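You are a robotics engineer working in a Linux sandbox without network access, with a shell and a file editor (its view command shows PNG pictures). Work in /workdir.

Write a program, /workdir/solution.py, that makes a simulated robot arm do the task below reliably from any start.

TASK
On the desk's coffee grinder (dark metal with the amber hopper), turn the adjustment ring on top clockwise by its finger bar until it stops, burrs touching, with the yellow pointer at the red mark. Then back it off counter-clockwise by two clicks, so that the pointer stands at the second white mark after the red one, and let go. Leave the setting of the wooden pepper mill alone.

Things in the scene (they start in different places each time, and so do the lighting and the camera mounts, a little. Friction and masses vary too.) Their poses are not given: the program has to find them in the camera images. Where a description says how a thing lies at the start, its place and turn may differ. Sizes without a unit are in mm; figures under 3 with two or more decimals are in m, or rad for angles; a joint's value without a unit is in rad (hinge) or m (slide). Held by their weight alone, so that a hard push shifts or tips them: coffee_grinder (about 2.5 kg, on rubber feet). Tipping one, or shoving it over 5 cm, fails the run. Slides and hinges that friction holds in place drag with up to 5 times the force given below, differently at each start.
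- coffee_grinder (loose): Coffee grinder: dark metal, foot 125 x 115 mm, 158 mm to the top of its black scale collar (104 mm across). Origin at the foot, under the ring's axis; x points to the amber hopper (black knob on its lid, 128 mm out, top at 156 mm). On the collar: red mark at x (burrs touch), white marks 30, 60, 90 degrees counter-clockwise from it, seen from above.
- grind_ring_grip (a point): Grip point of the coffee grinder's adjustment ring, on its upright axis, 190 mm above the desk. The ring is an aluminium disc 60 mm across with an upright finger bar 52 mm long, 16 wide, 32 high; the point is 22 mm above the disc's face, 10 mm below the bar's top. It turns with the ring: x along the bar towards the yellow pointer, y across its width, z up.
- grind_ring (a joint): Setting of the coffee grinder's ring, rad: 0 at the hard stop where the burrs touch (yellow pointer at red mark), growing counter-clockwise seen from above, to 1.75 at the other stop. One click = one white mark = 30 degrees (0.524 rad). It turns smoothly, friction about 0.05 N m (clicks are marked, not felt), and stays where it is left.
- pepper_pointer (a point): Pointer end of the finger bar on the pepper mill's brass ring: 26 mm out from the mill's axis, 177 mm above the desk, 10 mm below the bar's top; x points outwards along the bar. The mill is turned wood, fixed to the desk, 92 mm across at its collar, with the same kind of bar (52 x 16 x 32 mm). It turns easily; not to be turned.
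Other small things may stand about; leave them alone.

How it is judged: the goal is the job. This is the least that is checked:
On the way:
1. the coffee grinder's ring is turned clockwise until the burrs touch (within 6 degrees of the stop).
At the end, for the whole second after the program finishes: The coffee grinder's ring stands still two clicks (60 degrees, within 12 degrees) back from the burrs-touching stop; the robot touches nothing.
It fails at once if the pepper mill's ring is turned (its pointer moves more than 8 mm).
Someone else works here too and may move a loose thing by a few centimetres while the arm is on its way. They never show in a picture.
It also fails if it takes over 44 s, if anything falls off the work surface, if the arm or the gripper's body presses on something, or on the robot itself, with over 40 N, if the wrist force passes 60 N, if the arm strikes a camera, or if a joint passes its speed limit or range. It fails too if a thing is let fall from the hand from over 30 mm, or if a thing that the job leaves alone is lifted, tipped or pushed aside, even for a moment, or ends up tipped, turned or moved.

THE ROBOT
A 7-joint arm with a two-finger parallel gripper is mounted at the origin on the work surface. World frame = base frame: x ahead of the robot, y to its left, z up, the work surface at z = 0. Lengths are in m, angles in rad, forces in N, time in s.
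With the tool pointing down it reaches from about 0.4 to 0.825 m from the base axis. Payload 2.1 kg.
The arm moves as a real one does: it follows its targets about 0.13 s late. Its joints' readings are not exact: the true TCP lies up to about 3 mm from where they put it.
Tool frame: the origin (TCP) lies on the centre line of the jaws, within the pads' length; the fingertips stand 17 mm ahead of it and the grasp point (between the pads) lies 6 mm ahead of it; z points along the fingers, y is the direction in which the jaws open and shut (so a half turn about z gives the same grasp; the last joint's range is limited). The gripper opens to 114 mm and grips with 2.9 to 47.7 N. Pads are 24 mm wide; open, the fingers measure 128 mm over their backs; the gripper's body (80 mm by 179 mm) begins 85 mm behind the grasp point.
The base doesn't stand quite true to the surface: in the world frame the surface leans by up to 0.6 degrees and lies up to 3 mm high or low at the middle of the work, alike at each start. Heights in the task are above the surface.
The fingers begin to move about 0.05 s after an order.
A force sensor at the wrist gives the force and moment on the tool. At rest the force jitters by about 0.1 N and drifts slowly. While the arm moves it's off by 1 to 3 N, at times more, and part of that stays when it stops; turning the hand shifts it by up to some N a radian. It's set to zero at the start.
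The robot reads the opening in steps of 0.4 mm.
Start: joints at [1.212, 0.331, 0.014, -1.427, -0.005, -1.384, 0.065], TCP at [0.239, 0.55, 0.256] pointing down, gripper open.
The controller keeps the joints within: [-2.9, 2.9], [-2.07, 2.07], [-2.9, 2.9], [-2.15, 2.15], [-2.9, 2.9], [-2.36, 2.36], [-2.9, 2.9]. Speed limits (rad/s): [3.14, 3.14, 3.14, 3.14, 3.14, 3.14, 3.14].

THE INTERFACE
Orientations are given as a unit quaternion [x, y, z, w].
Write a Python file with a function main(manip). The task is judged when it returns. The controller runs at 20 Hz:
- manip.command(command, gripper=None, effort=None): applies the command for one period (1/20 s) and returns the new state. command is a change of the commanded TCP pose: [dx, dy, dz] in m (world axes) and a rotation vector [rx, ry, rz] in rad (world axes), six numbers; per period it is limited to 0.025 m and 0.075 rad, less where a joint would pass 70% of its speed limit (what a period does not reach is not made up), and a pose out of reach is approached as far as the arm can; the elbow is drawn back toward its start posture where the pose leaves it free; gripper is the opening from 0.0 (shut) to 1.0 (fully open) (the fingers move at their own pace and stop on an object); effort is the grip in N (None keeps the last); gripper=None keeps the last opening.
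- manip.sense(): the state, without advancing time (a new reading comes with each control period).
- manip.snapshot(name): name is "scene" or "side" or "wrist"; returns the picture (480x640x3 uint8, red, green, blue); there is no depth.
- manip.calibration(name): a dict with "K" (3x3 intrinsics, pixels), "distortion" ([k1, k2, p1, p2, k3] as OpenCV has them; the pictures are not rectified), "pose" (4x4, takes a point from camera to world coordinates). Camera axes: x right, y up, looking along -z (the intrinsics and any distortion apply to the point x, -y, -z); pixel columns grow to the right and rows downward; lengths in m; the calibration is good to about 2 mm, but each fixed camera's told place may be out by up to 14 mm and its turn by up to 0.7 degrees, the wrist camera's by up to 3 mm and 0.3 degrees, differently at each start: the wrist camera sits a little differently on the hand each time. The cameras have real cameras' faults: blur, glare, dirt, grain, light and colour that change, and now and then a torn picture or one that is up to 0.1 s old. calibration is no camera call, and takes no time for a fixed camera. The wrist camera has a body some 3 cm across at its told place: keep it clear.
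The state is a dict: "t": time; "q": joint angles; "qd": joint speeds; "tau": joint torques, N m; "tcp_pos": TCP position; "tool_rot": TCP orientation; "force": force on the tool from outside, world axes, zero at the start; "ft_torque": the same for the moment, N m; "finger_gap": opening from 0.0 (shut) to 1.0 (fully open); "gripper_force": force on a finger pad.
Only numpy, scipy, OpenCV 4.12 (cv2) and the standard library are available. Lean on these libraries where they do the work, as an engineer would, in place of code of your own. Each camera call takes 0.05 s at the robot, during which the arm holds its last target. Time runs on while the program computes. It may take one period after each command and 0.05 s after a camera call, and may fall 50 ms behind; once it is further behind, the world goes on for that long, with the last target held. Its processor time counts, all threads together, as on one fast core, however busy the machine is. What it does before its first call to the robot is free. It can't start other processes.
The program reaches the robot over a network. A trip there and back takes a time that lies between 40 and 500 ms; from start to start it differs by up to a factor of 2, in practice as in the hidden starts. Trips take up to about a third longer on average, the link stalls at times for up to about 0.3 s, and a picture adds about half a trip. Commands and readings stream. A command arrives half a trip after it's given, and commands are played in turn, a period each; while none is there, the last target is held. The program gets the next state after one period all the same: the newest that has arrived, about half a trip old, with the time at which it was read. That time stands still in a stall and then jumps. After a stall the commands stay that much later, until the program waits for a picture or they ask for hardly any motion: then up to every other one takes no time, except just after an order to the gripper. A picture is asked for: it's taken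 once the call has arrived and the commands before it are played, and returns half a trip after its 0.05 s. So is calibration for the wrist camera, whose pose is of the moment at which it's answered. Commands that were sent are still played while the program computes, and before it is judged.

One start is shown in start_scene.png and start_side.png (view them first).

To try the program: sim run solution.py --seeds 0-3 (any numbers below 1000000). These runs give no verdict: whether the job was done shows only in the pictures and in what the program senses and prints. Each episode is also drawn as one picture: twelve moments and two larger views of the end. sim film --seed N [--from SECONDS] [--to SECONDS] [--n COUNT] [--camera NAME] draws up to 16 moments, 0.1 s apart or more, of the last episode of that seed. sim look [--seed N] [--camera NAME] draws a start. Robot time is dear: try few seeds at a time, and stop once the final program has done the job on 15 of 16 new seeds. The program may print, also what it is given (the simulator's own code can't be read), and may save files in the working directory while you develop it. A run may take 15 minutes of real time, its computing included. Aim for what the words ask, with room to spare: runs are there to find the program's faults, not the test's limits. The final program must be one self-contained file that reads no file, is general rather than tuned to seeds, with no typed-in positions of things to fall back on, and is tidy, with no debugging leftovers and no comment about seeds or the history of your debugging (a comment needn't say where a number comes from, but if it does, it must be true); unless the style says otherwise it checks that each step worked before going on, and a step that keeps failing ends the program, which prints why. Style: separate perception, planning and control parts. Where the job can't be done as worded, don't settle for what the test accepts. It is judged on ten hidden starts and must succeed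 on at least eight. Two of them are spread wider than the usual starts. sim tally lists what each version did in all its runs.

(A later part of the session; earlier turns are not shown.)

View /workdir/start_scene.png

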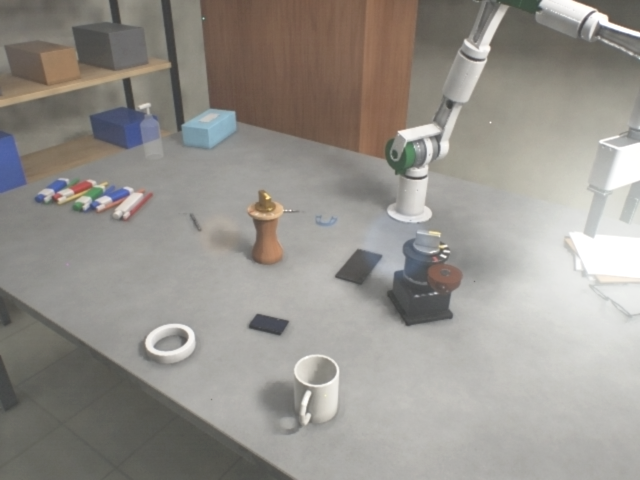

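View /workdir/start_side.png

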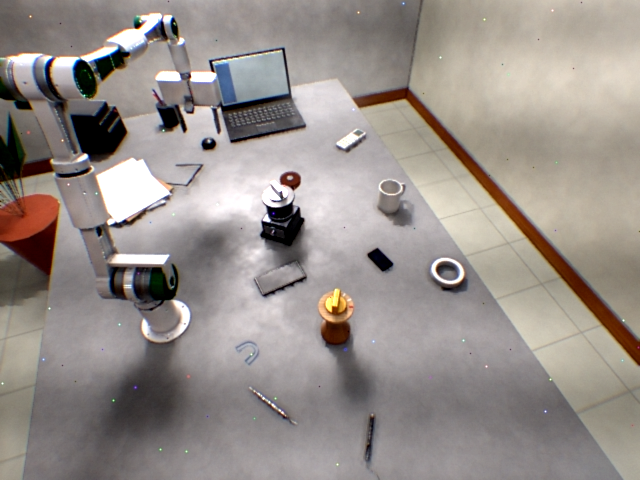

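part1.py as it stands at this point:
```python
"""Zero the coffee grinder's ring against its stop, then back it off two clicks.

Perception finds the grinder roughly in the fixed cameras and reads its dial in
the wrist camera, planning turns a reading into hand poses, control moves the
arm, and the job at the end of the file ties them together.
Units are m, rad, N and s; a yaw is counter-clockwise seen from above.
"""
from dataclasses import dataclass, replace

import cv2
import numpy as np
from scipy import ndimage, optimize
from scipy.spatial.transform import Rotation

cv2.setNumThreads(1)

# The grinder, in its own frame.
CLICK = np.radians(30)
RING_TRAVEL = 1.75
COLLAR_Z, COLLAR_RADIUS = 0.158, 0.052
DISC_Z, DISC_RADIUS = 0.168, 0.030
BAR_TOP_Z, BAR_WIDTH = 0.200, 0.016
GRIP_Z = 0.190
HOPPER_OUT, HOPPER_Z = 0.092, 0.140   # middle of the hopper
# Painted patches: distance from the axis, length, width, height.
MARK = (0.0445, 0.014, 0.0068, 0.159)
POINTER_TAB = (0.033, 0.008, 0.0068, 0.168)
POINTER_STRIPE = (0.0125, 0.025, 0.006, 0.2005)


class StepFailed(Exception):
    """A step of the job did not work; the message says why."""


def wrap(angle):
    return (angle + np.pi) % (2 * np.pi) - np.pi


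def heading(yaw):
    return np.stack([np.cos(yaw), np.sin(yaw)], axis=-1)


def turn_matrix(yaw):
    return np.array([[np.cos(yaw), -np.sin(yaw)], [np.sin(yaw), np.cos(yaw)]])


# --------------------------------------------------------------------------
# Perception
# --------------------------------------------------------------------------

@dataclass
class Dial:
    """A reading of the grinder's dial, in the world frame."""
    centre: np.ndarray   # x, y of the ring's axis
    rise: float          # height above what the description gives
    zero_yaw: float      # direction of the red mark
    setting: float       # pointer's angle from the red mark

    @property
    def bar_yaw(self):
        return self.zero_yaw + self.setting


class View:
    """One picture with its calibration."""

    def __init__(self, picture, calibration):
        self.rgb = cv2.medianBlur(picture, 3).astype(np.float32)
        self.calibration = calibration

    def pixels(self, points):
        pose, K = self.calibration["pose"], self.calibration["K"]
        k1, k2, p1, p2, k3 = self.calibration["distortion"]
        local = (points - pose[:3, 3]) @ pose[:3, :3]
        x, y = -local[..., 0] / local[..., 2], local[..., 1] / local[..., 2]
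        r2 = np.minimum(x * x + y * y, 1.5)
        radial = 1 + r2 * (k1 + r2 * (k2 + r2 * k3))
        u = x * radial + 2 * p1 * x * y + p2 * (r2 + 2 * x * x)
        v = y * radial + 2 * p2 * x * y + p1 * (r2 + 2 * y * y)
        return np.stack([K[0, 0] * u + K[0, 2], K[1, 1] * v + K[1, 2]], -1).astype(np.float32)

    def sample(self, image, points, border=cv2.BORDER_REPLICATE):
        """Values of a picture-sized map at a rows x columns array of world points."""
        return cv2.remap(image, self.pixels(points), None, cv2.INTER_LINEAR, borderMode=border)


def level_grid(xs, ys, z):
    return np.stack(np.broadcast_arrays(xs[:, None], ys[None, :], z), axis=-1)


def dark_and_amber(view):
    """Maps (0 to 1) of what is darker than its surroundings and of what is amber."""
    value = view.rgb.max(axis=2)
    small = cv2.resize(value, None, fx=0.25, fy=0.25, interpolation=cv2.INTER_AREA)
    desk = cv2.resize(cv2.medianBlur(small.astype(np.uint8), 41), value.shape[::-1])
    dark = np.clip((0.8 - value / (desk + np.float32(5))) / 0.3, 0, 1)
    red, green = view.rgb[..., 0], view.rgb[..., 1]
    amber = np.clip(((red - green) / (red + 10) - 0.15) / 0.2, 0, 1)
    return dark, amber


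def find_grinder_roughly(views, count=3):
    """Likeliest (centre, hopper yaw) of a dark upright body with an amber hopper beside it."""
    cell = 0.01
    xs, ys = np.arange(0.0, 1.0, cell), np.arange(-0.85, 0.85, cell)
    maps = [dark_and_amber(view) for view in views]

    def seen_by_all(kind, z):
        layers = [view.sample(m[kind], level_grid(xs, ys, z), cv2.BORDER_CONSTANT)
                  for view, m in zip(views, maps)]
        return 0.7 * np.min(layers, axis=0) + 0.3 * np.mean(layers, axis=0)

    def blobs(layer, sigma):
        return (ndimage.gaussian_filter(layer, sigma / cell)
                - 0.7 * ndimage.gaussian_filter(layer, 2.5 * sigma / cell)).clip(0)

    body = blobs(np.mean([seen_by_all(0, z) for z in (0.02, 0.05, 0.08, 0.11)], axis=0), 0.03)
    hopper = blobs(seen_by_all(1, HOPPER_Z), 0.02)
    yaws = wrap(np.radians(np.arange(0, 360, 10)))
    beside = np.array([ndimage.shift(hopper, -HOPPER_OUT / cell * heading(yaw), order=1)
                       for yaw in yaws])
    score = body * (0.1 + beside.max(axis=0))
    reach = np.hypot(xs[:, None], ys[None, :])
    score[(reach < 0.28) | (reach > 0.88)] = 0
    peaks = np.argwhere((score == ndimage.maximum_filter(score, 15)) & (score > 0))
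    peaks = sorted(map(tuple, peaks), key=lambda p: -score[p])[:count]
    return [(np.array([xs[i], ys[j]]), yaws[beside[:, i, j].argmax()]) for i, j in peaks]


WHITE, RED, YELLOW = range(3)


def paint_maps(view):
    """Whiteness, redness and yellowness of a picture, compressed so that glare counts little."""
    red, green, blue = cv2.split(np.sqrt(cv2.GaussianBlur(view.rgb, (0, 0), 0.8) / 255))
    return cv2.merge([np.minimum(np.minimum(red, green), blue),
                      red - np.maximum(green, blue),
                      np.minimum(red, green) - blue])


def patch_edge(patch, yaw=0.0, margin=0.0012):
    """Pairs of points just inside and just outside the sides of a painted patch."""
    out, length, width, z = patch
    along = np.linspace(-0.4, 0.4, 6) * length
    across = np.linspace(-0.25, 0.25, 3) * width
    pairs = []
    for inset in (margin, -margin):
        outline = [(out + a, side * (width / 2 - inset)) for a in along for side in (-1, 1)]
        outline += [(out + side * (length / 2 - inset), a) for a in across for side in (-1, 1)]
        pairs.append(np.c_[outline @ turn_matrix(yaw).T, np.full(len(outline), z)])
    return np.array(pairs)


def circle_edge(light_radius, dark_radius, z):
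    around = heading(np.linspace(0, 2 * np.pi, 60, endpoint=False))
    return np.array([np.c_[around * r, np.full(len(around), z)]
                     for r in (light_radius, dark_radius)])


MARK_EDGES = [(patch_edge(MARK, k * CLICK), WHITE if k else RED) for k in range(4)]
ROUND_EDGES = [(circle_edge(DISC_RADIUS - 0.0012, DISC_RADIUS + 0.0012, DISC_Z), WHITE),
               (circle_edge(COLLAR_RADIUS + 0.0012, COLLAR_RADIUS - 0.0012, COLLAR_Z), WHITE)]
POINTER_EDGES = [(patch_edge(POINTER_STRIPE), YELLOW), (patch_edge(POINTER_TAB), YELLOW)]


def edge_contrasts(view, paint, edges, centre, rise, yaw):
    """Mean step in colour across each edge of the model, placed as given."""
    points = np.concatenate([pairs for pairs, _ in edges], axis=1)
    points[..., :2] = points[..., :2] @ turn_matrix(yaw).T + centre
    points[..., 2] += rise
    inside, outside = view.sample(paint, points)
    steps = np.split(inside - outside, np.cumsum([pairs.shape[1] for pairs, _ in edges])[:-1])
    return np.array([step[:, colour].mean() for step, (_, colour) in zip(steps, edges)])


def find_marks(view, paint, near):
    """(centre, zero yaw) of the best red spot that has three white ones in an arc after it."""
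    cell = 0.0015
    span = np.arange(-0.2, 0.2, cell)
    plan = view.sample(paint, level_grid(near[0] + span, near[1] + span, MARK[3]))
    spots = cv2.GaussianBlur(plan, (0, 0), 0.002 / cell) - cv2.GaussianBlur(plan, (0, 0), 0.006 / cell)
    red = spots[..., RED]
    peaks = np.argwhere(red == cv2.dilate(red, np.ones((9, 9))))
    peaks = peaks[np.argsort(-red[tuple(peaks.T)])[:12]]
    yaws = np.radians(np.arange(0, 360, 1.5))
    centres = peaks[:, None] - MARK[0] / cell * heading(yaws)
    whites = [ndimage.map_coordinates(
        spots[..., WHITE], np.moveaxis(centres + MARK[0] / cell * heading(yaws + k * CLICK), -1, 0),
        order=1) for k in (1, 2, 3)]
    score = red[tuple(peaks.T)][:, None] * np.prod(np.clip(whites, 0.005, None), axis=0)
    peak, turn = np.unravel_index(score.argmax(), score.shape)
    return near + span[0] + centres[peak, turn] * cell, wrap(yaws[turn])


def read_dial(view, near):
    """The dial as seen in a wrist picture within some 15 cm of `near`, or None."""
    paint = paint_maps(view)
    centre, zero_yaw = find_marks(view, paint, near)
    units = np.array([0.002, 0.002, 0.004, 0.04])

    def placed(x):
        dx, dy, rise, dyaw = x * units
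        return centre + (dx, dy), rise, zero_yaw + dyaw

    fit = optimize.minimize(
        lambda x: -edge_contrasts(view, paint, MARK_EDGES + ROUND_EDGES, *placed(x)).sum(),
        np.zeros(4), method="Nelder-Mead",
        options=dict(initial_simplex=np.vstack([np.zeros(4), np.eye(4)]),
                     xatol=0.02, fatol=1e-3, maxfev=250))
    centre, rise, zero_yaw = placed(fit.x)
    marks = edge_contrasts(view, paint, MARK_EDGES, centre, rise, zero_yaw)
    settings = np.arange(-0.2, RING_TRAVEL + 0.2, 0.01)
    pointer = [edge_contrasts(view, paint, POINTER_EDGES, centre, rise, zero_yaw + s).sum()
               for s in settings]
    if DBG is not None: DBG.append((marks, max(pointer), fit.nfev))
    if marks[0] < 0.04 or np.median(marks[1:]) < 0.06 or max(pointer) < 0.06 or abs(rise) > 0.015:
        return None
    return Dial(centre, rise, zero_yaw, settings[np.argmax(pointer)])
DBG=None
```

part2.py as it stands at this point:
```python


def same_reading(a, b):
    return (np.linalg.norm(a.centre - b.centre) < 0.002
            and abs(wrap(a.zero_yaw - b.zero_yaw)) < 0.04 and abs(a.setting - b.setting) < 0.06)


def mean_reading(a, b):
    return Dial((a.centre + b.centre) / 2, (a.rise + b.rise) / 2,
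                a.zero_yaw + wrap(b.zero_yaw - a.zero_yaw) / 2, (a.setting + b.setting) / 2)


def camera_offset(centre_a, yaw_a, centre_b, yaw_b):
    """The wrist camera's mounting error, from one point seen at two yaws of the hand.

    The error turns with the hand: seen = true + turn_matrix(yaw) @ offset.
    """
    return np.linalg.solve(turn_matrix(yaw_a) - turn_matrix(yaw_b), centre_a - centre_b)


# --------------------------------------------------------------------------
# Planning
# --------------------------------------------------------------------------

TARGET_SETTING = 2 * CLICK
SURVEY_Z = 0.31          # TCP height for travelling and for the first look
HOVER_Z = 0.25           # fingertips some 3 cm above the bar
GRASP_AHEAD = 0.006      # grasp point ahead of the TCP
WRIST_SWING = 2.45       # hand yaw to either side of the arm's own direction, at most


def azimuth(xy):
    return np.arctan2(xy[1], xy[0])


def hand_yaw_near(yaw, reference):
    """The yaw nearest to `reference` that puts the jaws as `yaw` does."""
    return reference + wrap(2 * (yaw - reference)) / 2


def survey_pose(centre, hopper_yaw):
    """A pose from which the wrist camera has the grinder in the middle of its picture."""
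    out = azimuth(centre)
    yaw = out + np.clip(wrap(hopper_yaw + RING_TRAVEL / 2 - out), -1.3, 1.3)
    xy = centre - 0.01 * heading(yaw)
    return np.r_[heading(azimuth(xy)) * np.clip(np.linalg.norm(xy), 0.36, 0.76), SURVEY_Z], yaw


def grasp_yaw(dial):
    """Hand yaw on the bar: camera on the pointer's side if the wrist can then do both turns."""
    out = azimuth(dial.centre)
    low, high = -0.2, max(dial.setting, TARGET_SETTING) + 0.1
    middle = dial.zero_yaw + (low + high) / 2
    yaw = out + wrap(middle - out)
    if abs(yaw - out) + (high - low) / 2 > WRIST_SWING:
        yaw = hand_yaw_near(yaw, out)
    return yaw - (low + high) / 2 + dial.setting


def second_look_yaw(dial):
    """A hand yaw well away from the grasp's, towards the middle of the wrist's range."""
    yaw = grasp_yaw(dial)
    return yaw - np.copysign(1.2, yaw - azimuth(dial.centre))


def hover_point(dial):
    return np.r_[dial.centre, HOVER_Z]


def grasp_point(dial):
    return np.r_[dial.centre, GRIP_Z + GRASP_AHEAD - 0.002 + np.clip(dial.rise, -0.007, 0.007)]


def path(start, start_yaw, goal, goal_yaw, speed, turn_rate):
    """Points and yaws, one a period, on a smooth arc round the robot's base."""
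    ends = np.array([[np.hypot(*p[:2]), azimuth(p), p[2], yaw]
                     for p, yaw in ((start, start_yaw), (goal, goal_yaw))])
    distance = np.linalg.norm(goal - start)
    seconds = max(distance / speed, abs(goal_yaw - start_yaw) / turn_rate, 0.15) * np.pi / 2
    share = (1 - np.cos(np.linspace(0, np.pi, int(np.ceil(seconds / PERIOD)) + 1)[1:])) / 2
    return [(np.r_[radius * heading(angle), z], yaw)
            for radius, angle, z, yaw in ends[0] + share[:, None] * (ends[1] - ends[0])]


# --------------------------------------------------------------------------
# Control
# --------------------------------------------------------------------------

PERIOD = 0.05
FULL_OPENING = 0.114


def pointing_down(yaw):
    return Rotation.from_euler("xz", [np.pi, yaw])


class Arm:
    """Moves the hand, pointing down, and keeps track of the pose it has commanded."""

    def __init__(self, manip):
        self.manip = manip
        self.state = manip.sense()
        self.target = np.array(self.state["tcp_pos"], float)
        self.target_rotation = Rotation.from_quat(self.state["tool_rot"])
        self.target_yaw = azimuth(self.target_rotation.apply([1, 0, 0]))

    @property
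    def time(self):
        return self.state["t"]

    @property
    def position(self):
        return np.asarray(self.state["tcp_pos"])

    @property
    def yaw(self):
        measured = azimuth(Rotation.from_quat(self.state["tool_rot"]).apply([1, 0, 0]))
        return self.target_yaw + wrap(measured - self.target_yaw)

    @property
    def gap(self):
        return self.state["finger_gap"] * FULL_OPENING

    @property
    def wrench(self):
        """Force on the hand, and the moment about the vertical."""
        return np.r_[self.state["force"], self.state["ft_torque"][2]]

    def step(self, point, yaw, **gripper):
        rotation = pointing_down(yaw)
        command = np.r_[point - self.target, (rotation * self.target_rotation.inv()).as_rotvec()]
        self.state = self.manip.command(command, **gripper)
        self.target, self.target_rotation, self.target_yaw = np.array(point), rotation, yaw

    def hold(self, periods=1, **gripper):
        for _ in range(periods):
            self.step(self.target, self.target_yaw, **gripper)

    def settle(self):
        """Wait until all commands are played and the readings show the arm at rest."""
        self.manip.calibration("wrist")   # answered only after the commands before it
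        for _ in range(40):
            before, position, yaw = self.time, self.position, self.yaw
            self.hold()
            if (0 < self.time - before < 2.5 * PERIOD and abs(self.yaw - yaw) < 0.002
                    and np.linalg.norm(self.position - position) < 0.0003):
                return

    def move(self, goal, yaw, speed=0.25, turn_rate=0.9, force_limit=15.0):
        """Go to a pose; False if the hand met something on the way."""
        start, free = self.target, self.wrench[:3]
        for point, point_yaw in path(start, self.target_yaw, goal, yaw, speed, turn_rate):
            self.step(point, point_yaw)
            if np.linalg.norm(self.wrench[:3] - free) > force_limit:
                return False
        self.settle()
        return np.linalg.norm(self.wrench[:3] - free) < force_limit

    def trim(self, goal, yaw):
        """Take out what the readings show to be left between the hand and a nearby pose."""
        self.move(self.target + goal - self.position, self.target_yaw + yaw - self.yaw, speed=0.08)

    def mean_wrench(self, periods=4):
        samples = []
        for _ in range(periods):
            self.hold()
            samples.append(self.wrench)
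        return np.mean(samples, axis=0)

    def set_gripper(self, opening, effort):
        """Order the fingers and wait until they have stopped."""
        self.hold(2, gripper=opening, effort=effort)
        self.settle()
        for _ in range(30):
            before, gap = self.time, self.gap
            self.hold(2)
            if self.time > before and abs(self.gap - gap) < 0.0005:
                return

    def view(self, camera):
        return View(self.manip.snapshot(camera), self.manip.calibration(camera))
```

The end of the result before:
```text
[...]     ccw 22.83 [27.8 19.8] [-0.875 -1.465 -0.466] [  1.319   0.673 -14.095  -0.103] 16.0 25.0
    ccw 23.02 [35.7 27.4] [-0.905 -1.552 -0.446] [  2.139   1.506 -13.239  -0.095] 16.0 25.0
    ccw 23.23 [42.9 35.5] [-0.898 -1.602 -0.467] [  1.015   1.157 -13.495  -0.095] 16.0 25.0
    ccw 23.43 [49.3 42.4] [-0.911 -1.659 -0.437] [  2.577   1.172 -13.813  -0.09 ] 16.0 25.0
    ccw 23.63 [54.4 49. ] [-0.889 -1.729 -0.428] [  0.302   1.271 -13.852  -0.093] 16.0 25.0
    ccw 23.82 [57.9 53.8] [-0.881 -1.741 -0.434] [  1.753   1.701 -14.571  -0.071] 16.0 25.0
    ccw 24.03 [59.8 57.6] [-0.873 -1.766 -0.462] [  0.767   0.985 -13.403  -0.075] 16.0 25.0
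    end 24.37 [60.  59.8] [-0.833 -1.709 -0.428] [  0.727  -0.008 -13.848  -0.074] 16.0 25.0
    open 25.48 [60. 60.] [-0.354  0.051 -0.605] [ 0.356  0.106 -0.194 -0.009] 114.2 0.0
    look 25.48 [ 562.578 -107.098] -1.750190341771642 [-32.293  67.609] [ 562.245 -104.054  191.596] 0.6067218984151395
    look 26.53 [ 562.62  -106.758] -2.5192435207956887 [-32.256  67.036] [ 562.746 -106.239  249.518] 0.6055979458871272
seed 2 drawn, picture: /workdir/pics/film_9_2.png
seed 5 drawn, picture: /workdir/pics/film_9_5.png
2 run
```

```bash
cd /workdir; cat > part3p.py <<'E'
def main(m):
    import pickle
    arm=Arm(m);W=[]
    V=[arm.view('scene'),arm.view('side')]
    xs,ys=np.arange(.3,.8,.01),np.arange(-.5,.5,.01)
    L=np.mean([np.min([v.sample(dark_and_amber(v)[1],level_grid(xs,ys,z)) for v in V],0) for z in (.02,.05,.08,.11)],0)
    L=ndimage.gaussian_filter(L,2);i,j=np.unravel_index(L.argmax(),L.shape);c=np.array([xs[i],ys[j]])
    g=find_grinder_roughly(V)[0][0]
    for p,z in ((c,.31),(c,.26),((c+g)/2,.31)):
        arm.move(np.r_[p,z],azimuth(p),speed=.35);W.append((m.snapshot('wrist'),m.calibration('wrist'),p))
    pickle.dump(W,open(f'data/mill_{c[0]:.2f}_{c[1]:.2f}.pkl','wb'))
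E
cat part1.py part2.py part3p.py > probe3.py; sim run probe3.py --seeds 7,8
cat > t4.py <<'E'
import pickle,glob,cv2,numpy as np,part1 as P
P.DBG=[];rows=[]
for f in sorted(glob.glob('data/mill*')):
    W=pickle.load(open(f,'rb'));rows.append(np.hstack([w[0] for w in W]))
    for w in W: print(w[2],P.read_dial(P.View(*w[:2]),w[2]),P.DBG[-1])
cv2.imwrite('a.png',np.vstack(rows)[...,::-1])
E
python3 t4.py
```

View /workdir/a.png

```text
seed 7: ran (6.82 s, 0.18 s of it while the program computed)
  peaks (forces smoothed over 0.04 s; joint_speed as a share of its limit): {'wrist_N': 3.71, 'joint_speed': 0.16}
seed 8: ran (9.37 s, 0.18 s of it while the program computed)
  peaks (forces smoothed over 0.04 s; joint_speed as a share of its limit): {'wrist_N': 3.72, 'joint_speed': 0.18}
seed 7 drawn, picture: /workdir/pics/film_11_7.png
seed 8 drawn, picture: /workdir/pics/film_11_8.png
2 run
[0.51 0.27] None (array([0.02191158, 0.04149089, 0.04024667, 0.04304278], dtype=float32), np.float32(0.049057927), 190)
[0.51 0.27] None (array([0.00268898, 0.04506619, 0.03016141, 0.04171057], dtype=float32), np.float32(0.04059451), 113)
[0.495 0.1  ] Dial(centre=array([ 0.49243092, -0.05907793]), rise=np.float64(-0.0011934639163059778), zero_yaw=np.float64(-0.03774032187013823), setting=np.float64(0.930000000000001)) (array([0.24811047, 0.38345027, 0.3792226 , 0.33341092], dtype=float32), np.float32(0.41206187), 116)
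[ 0.61 -0.22] None (array([0.01455386, 0.00573817, 0.01039636, 0.07553785], dtype=float32), np.float32(0.04249419), 81)
[ 0.61 -0.22] None (array([ 0.02314481, -0.00568409,  0.06539231,  0.00924154], dtype=float32), np.float32(0.03331841), 121)
[0.545 0.015] None (array([ 0.01323101, -0.00178376,  0.05353569, -0.00113033], dtype=float32), np.float32(0.023649422), 108)
```

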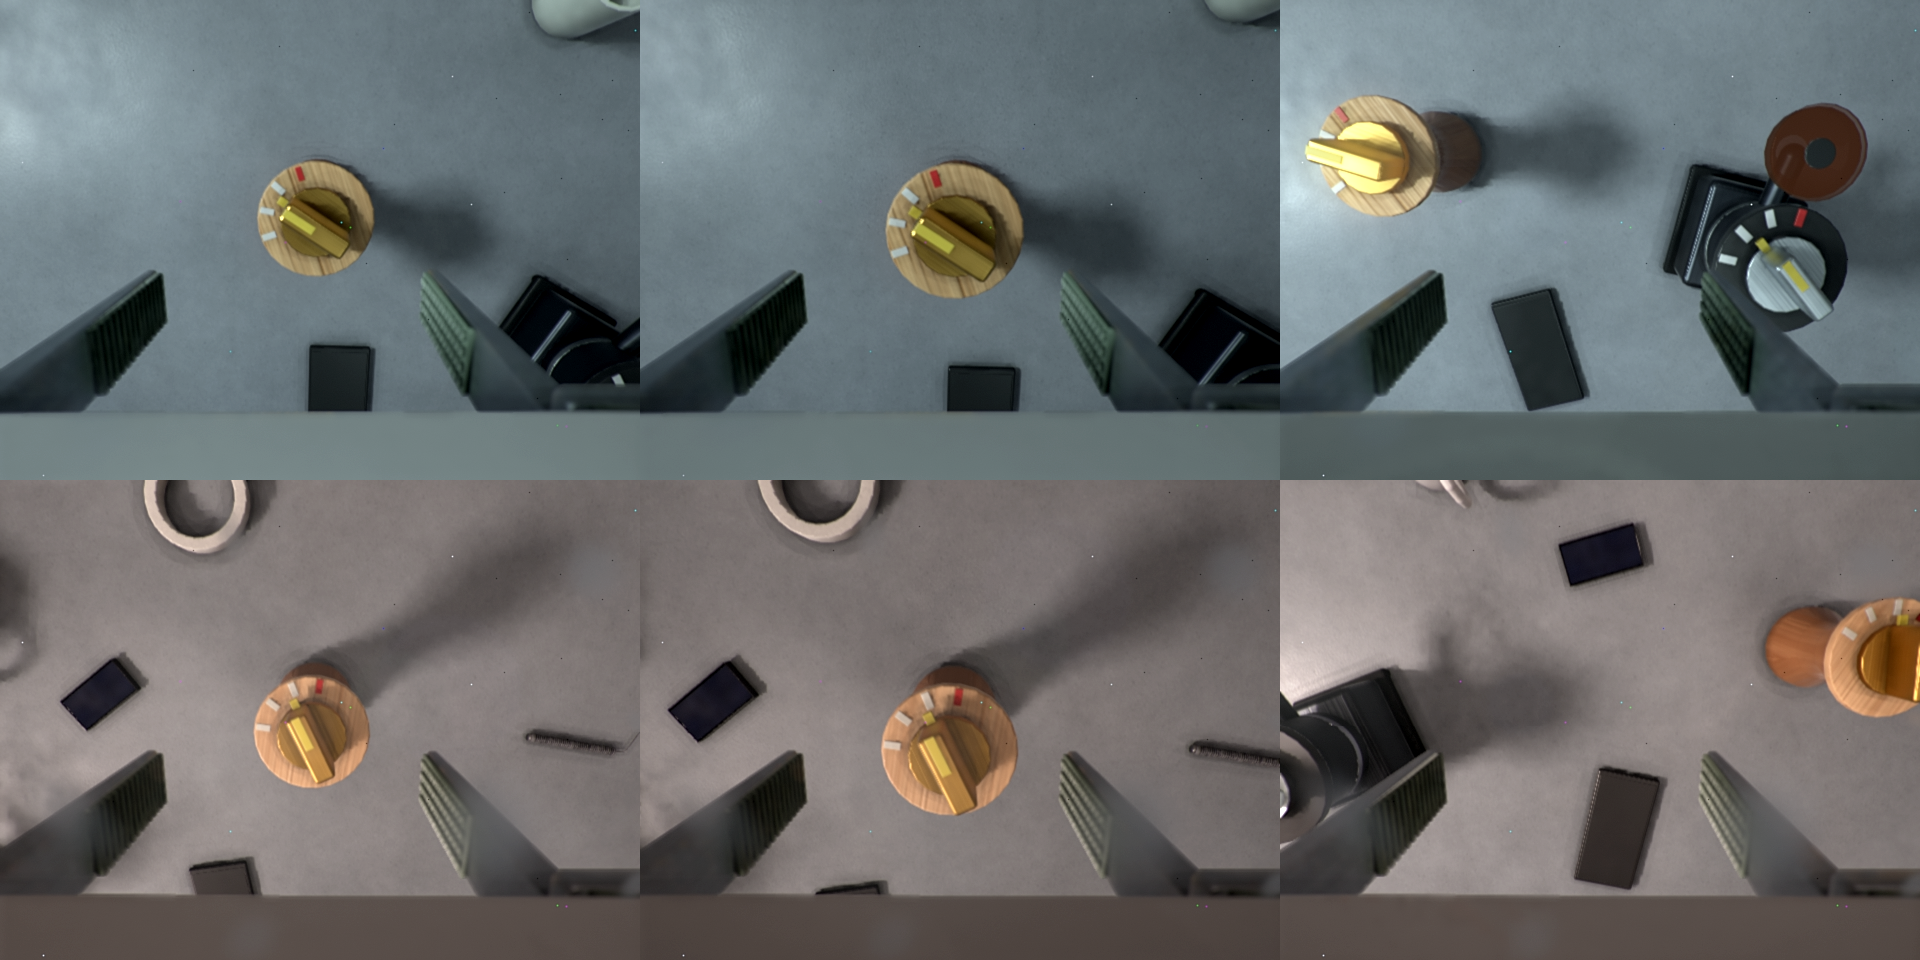

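```bash
cd /workdir; cat > part3.py <<'E'


class Grip:
    """The hand shut on the finger bar, turning it while giving way to sideways forces."""

    EFFORT = 22.0
    PRESS = 4.0          # keeps the grinder's feet firmly on the desk
    FORCE_PLAY = 1.5     # about the force sensor's error in motion
    GIVE = 0.00015       # m per N
    FORCE_LIMIT = 25.0
    STOP_TORQUE = 0.10   # rise over the ring's drag that means the stop
    MOST_DRAG = 0.25
    CREEP = 0.04         # rad/s

    def __init__(self, arm):
        self.arm = arm
        self.free = arm.mean_wrench()
        arm.set_gripper(0.0, effort=6.0)
        self.start = arm.position.copy()
        self.anchor = arm.position.copy()
        self.force = np.zeros(3)
        for _ in range(4):
            self.step(arm.target_yaw, effort=self.EFFORT, gripper=0.0)

    @property
    def holding(self):
        return abs(self.arm.gap - BAR_WIDTH) < 0.003

    @property
    def torque(self):
        """Positive when the ring resists a clockwise turn."""
        return self.arm.wrench[3] - self.free[3]

    def step(self, yaw, **gripper):
        self.force += 0.3 * (self.arm.wrench[:3] - self.free[:3] - self.force)
        if np.linalg.norm(self.force) > self.FORCE_LIMIT:
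            raise StepFailed("too much force on the finger bar")
        excess = self.force - (0, 0, self.PRESS)
        excess[:2] -= np.clip(excess[:2], -self.FORCE_PLAY, self.FORCE_PLAY)
        self.anchor += 0.1 * (self.arm.position - self.anchor)
        shift = np.clip(self.anchor + self.GIVE * excess - self.start, -0.005, 0.005)
        self.arm.step(self.start + shift, yaw, **gripper)

    def turn_to(self, goal):
        """Turn the hand to a yaw; returns the ring's drag, or None after too short a turn."""
        arm, start, drag = self.arm, self.arm.target_yaw, []
        for _, yaw in path(self.start, start, self.start, goal, speed=1.0, turn_rate=0.7):
            self.step(yaw)
            if abs(arm.yaw - start) > 0.04:
                drag.append(abs(self.torque))
        for _ in range(25):
            if abs(arm.yaw - goal) < 0.015:
                break
            self.step(goal)
        return np.median(drag) if len(drag) >= 3 else None

    def turn_to_stop(self, expected):
        """Turn clockwise until the stop is felt near the expected yaw; its yaw, or None."""
        arm = self.arm
        drag = self.turn_to(min(expected + np.radians(2), arm.target_yaw)) or self.MOST_DRAG
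        while arm.target_yaw > expected - np.radians(6):
            self.step(arm.target_yaw - self.CREEP * PERIOD)
            if self.torque > drag + self.STOP_TORQUE:
                stop = arm.yaw
                self.step(stop)
                return stop if abs(stop - expected) < np.radians(4) else None
        return None


# --------------------------------------------------------------------------
# The job
# --------------------------------------------------------------------------

LAST_GRASP_TIME = 35.0   # a later grasp could not be finished in the time allowed
SETTING_TOLERANCE = np.radians(4)


class Job:
    def __init__(self, manip):
        self.arm = Arm(manip)
        self.offset = np.zeros(2)   # of the wrist camera, see camera_offset
        self.dial = None            # the latest reading

    def report(self, text):
        print(f"{self.arm.time:5.1f} s  {text}")

    def look(self, near):
        """Read the dial until two wrist pictures agree; False if none do."""
        calibration = self.arm.manip.calibration("wrist")
        readings = []
        for _ in range(5):
            new = read_dial(View(self.arm.manip.snapshot("wrist"), calibration), near)
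            if new is None:
                continue
            for old in readings:
                if same_reading(old, new):
                    dial = mean_reading(old, new)
                    self.dial = replace(
                        dial, centre=dial.centre - turn_matrix(self.arm.yaw) @ self.offset)
                    return True
            readings.append(new)
        return False

    def look_again(self):
        """A fresh reading, from higher up if the dial can't be read from here."""
        if not self.look(self.dial.centre):
            self.rise(SURVEY_Z)
            if not self.look(self.dial.centre):
                raise StepFailed("the grinder's dial can no longer be read")
        return self.dial

    def go(self, point, yaw):
        if not self.arm.move(point, yaw):
            raise StepFailed("the hand met something on its way")

    def rise(self, z):
        arm = self.arm
        if arm.target[2] < z - 0.005:
            arm.move(np.r_[arm.target[:2], z], arm.target_yaw, speed=0.15, force_limit=40.0)

    def let_go(self):
        self.arm.set_gripper(1.0, effort=Grip.EFFORT)
        if self.arm.gap < 3 * BAR_WIDTH:
            raise StepFailed("the gripper does not open")
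        self.rise(HOVER_Z)

    def find(self):
        tried = []
        for _ in range(4):
            places = find_grinder_roughly([self.arm.view("scene"), self.arm.view("side")])
            places = [p for p in places if all(np.linalg.norm(p - t) > 0.06 for t in tried)]
            if not places:
                continue
            tried.append(places[0])
            self.go(*survey_pose(places[0]))
            if self.look(places[0]):
                return self.report(f"grinder at {self.dial.centre.round(3)}, "
                                   f"ring at {np.degrees(self.dial.setting):.0f} degrees")
        raise StepFailed("the coffee grinder was not found")

    def calibrate_camera(self):
        """Look at the dial with the hand at two yaws, ending ready to grasp."""
        for _ in range(3):
            sights = []
            for plan_yaw in (second_look_yaw, grasp_yaw):
                self.go(hover_point(self.dial), plan_yaw(self.dial))
                sights.append((self.look_again(), self.arm.yaw))
            (a, yaw_a), (b, yaw_b) = sights
            if abs(wrap(a.zero_yaw - b.zero_yaw)) < 0.04 and abs(wrap(yaw_a - yaw_b)) > 0.6:
                offset = camera_offset(a.centre, yaw_a, b.centre, yaw_b)
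                if np.linalg.norm(offset) < 0.010:
                    self.offset = offset
                    self.dial = replace(b, centre=b.centre - turn_matrix(yaw_b) @ offset)
                    return self.report(f"wrist camera offset {(offset * 1000).round(1)} mm")
            self.report("the grinder has moved; looking again")
        raise StepFailed("the readings of the grinder's place do not agree")

    def lined_up(self, distance, angle):
        return (np.linalg.norm(self.arm.position[:2] - self.dial.centre) < distance
                and abs(self.arm.yaw - grasp_yaw(self.dial)) < angle)

    def take_hold(self):
        """From above the dial, come down astride the bar and grip it."""
        arm = self.arm
        for _ in range(3):
            if arm.time > LAST_GRASP_TIME:
                raise StepFailed("no time is left for another grasp")
            if not self.lined_up(0.012, 0.2):
                self.go(hover_point(self.dial), grasp_yaw(self.dial))
            arrived = arm.move(grasp_point(self.dial), grasp_yaw(self.dial),
                               speed=0.08, force_limit=7.0)
            if arrived and self.look(self.dial.centre) and self.lined_up(0.012, 0.2):
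                arm.trim(grasp_point(self.dial), grasp_yaw(self.dial))
                grip = Grip(arm)
                if grip.holding:
                    return grip
            self.report("not on the bar; looking again")
            self.let_go()
            self.look_again()
        raise StepFailed("the finger bar could not be gripped")

    def zero_ring(self):
        """Turn the ring to its stop; returns the grip and the hand's yaw there."""
        for _ in range(2):
            grip = self.take_hold()
            expected = self.arm.yaw - self.dial.setting
            stop = grip.turn_to_stop(expected)
            if stop is not None and grip.holding:
                self.report(f"stop felt {np.degrees(stop - expected):+.1f} degrees from the red mark")
                return grip, stop
            self.let_go()
            if abs(self.look_again().setting) < np.radians(2):
                self.report("stop not felt, but the pointer is seen at the red mark")
                return self.take_hold(), self.arm.yaw - self.dial.setting
        raise StepFailed("the ring does not reach its stop")

    def back_off(self, grip, stop):
        for retries_left in (2, 1, 0):
            grip.turn_to(stop + TARGET_SETTING)
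            self.let_go()
            setting = self.look_again().setting
            self.report(f"let go, ring at {np.degrees(setting):.1f} degrees, "
                        f"grinder at {self.dial.centre.round(3)}")
            if abs(setting - TARGET_SETTING) < SETTING_TOLERANCE:
                return
            if retries_left:
                grip = self.take_hold()
                stop = self.arm.yaw - self.dial.setting
        raise StepFailed("the ring does not stay at the second white mark")

    def run(self):
        self.find()
        self.calibrate_camera()
        self.back_off(*self.zero_ring())


def main(manip):
    job = Job(manip)
    try:
        job.run()
        job.report("done")
    except StepFailed as reason:
        job.report(f"giving up: {reason}")
        job.arm.set_gripper(1.0, effort=Grip.EFFORT)
        job.rise(HOVER_Z)
E
python3 - <<'E'
s=open('part1.py').read()+open('part2.py').read()+open('part3.py').read()
def rep(a,b):
    global s
    assert s.count(a)==1,a
    s=s.replace(a,b)
rep("DBG=None\n","")
rep("""    if DBG is not None: DBG.append((marks, max(pointer), fit.nfev))
    if marks[0] < 0.04 or np.median(marks[1:]) < 0.06 or max(pointer) < 0.06 or abs(rise) > 0.015:
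        return None
""","""    # The pepper mill has such marks too, but on a light collar and a smaller circle.
    if marks[0] < 0.06 or np.median(marks[1:]) < 0.11 or max(pointer) < 0.08 or abs(rise) > 0.018:
        return None
""")
rep('"""Likeliest (centre, hopper yaw) of a dark upright body with an amber hopper beside it."""','"""Likeliest places, best first, of a dark upright body with an amber hopper beside it."""')
rep("def find_grinder_roughly(views, count=3):","def find_grinder_roughly(views):")
rep("""    yaws = wrap(np.radians(np.arange(0, 360, 10)))
    beside = np.array([ndimage.shift(hopper, -HOPPER_OUT / cell * heading(yaw), order=1)
                       for yaw in yaws])
    score = body * (0.1 + beside.max(axis=0))
""","""    beside = [ndimage.shift(hopper, HOPPER_OUT / cell * heading(yaw), order=1)
              for yaw in np.radians(np.arange(0, 360, 15))]
    score = body * (0.1 + np.max(beside, axis=0))
""")
rep("""    peaks = sorted(map(tuple, peaks), key=lambda p: -score[p])[:count]
    return [(np.array([xs[i], ys[j]]), yaws[beside[:, i, j].argmax()]) for i, j in peaks]
""","""    peaks = sorted(map(tuple, peaks), key=lambda p: -score[p])
    return [np.array([xs[i], ys[j]]) for i, j in peaks]
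""")
rep("""def survey_pose(centre, hopper_yaw):""","def survey_pose(centre):")
rep("""    out = azimuth(centre)
    yaw = out + np.clip(wrap(hopper_yaw + RING_TRAVEL / 2 - out), -1.3, 1.3)
    xy = centre - 0.01 * heading(yaw)
    return np.r_[heading(azimuth(xy)) * np.clip(np.linalg.norm(xy), 0.36, 0.76), SURVEY_Z], yaw
""","""    out = azimuth(centre)
    return np.r_[heading(out) * np.clip(np.linalg.norm(centre) - 0.015, 0.36, 0.76), SURVEY_Z], out
""")
rep("""
    @property
    def bar_yaw(self):
        return self.zero_yaw + self.setting
""","")
rep("GRASP_AHEAD - 0.002 +","GRASP_AHEAD +")
rep("speed=0.25, turn_rate=0.9","speed=0.33, turn_rate=1.1")
rep("np.copysign(1.2,","np.copysign(1.1,")
open('solution.py','w').write(s)
E
cat > dbg.py <<'E'

import pickle
_L=[];_W=[]
_s=Grip.step
def _st(self,yaw,**k):
    _s(self,yaw,**k);a=self.arm
    _L.append([a.time,yaw,a.yaw,*(a.position-self.start),*(a.wrench-self.free),a.gap])
Grip.step=_st
_r=read_dial
def read_dial(v,near):
    d=_r(v,near);_W.append((v.rgb.astype(np.uint8),v.calibration,near,d and d.__dict__))
    print('   read',d and ((d.centre*1000).round(1),round(float(d.rise*1000),1),np.degrees([d.zero_yaw,d.setting]).round(1)))
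    return d
_f=find_grinder_roughly;_F=[]
def find_grinder_roughly(V):
    _F.append([(v.rgb.astype(np.uint8),v.calibration) for v in V]);r=_f(V);print('   rough',r[:2]);return r
_m=main
def main(m):
    try:_m(m)
    finally:pickle.dump((np.array(_L),_W,_F),open('data/run_%.4f.pkl'%_F[0][0][1]['pose'][0,3],'wb'));print('run_%.4f'%_F[0][0][1]['pose'][0,3])
E
cat solution.py dbg.py > dev.py; sim run dev.py --seeds 5,9,10,11
```

```text
seed 5: ran (22.42 s, 0.05 s of it while the program computed)
  peaks (forces smoothed over 0.04 s; joint_speed as a share of its limit): {'wrist_N': 7.5, 'joint_speed': 0.33}
  printed:
       rough [array([ 0.55, -0.15]), array([0.52, 0.07])]
       read (array([ 562.6, -104.3]), -3.3, array([-25. ,  82.5]))
       read (array([ 562.9, -104.1]), -3.3, array([-25. ,  81.9]))
      4.4 s  grinder at [ 0.563 -0.104], ring at 82 degrees
       read (array([ 562.2, -105.2]), -2.8, array([-25. ,  84.2]))
       read (array([ 562.1, -105.6]), -3.2, array([-25.1,  84.2]))
       read (array([ 563.8, -104.9]), -2.3, array([-25.1,  83.7]))
       read (array([ 563.7, -104.9]), -2.4, array([-25.1,  83.7]))
      8.1 s  wrist camera offset [-0.3 -1.6] mm
       read (array([ 563.4, -105.1]), -1.7, array([-25.1,  83.7]))
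       read (array([ 563.4, -105.1]), -1.7, array([-25.2,  83.7]))
     16.2 s  stop felt +0.1 degrees from the red mark
       read (array([ 563.1, -105.3]), -3.0, array([-25. ,  60.2]))
       read (array([ 563.1, -105.2]), -2.9, array([-25.1,  59.6]))
     20.8 s  let go, ring at 59.9 degrees, grinder at [ 0.562 -0.104]
     20.8 s  done
    run_1.3777
seed 9: ran (23.17 s, 0.05 s of it while the program computed)
  peaks (forces smoothed over 0.04 s; joint_speed as a share of its limit): {'wrist_N': 9.36, 'joint_speed': 0.34}
  printed:
       rough [array([ 0.61, -0.14]), array([ 0.71, -0.01])]
       read (array([ 610.3, -143.6]), -2.0, array([41.2, 53.3]))
       read (array([ 610.8, -143.2]), -2.5, array([41. , 53.3]))
      4.5 s  grinder at [ 0.611 -0.143], ring at 53 degrees
       read (array([ 611.2, -145.1]), -1.3, array([41.2, 53.9]))
       read (array([ 611.2, -145.1]), -1.3, array([41.2, 53.9]))
       read (array([ 614.6, -144.7]), -0.6, array([41.1, 53.3]))
       read (array([ 614.7, -145. ]), -0.7, array([41. , 52.7]))
      8.8 s  wrist camera offset [-2.8 -1.7] mm
       read (array([ 614.3, -145. ]), 0.2, array([41.1, 53.3]))
       read (array([ 614.4, -145. ]), 0.3, array([41.1, 53.3]))
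     16.1 s  stop felt +0.2 degrees from the red mark
       read (array([ 614.8, -144.3]), -0.8, array([41. , 59.6]))
       read (array([ 614.7, -144.3]), -0.7, array([41.1, 59.6]))
     21.5 s  let go, ring at 59.6 degrees, grinder at [ 0.612 -0.142]
     21.5 s  done
    run_1.3703
seed 10: ran (23.32 s, 0.05 s of it while the program computed)
  peaks (forces smoothed over 0.04 s; joint_speed as a share of its limit): {'wrist_N': 9.45, 'joint_speed': 0.35}
  printed:
       rough [array([0.53, 0.16]), array([ 0.51, -0.29])]
       read (array([536.1, 192.5]), -6.1, array([-27.2,  81.4]))
       read (array([536.1, 192.5]), -6.3, array([-27.2,  81.4]))
      3.0 s  grinder at [0.536 0.192], ring at 81 degrees
       read (array([536.3, 193.7]), -6.5, array([-27.3,  81.4]))
       read (array([536.3, 193.7]), -6.7, array([-27.3,  81.4]))
       read (array([536.8, 188.6]), -5.2, array([-27.4,  80.8]))
       read (array([536.8, 188.6]), -5.3, array([-27.4,  80.8]))
      7.3 s  wrist camera offset [-4.6  1.4] mm
       read (array([536.6, 188.3]), -4.7, array([-27.4,  81.4]))
       read (array([536.7, 188.3]), -4.7, array([-27.4,  81.4]))
     16.0 s  stop felt -0.3 degrees from the red mark
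       read (array([536. , 190.3]), -5.3, array([-27.4,  59. ]))
       read (array([536. , 190.4]), -4.9, array([-27.2,  59. ]))
     21.6 s  let go, ring at 59.0 degrees, grinder at [0.541 0.192]
     21.6 s  done
    run_1.3706
seed 11: ran (21.02 s, 0.06 s of it while the program computed)
  peaks (forces smoothed over 0.04 s; joint_speed as a share of its limit): {'wrist_N': 7.11, 'joint_speed': 0.36}
  printed:
       rough [array([0.42, 0.22]), array([ 0.45, -0.21])]
       read (array([407.4, 250.2]), -7.0, array([-4.7, 63.6]))
       read (array([408.2, 246.5]), -6.8, array([-5.2, 64.2]))
       read (array([407.9, 247. ]), -6.7, array([-5.1, 64.2]))
      2.3 s  grinder at [0.408 0.247], ring at 64 degrees
       read (array([406.1, 253.3]), -6.4, array([-4.7, 64.2]))
       read (array([406.1, 253.2]), -6.5, array([-4.8, 64.2]))
       read (array([410.4, 249.3]), -5.9, array([-4.8, 63. ]))
       read (array([410.4, 249.3]), -6.2, array([-4.8, 63. ]))
      6.1 s  wrist camera offset [-5.2 -1.9] mm
       read (array([410. , 249.3]), -4.9, array([-4.8, 63. ]))
       read (array([410. , 249.2]), -4.8, array([-4.9, 63. ]))
     13.6 s  stop felt +0.1 degrees from the red mark
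       read (array([409.9, 249.5]), -5.9, array([-4.9, 59. ]))
       read (array([409.9, 249.1]), -6.2, array([-4.9, 59. ]))
     19.4 s  let go, ring at 59.0 degrees, grinder at [0.411 0.255]
     19.4 s  done
    run_1.3609
seed 5 drawn, picture: /workdir/pics/film_15_5.png
seed 9 drawn, picture: /workdir/pics/film_15_9.png
seed 10 drawn, picture: /workdir/pics/film_15_10.png
seed 11 drawn, picture: /workdir/pics/film_15_11.png
4 run
```

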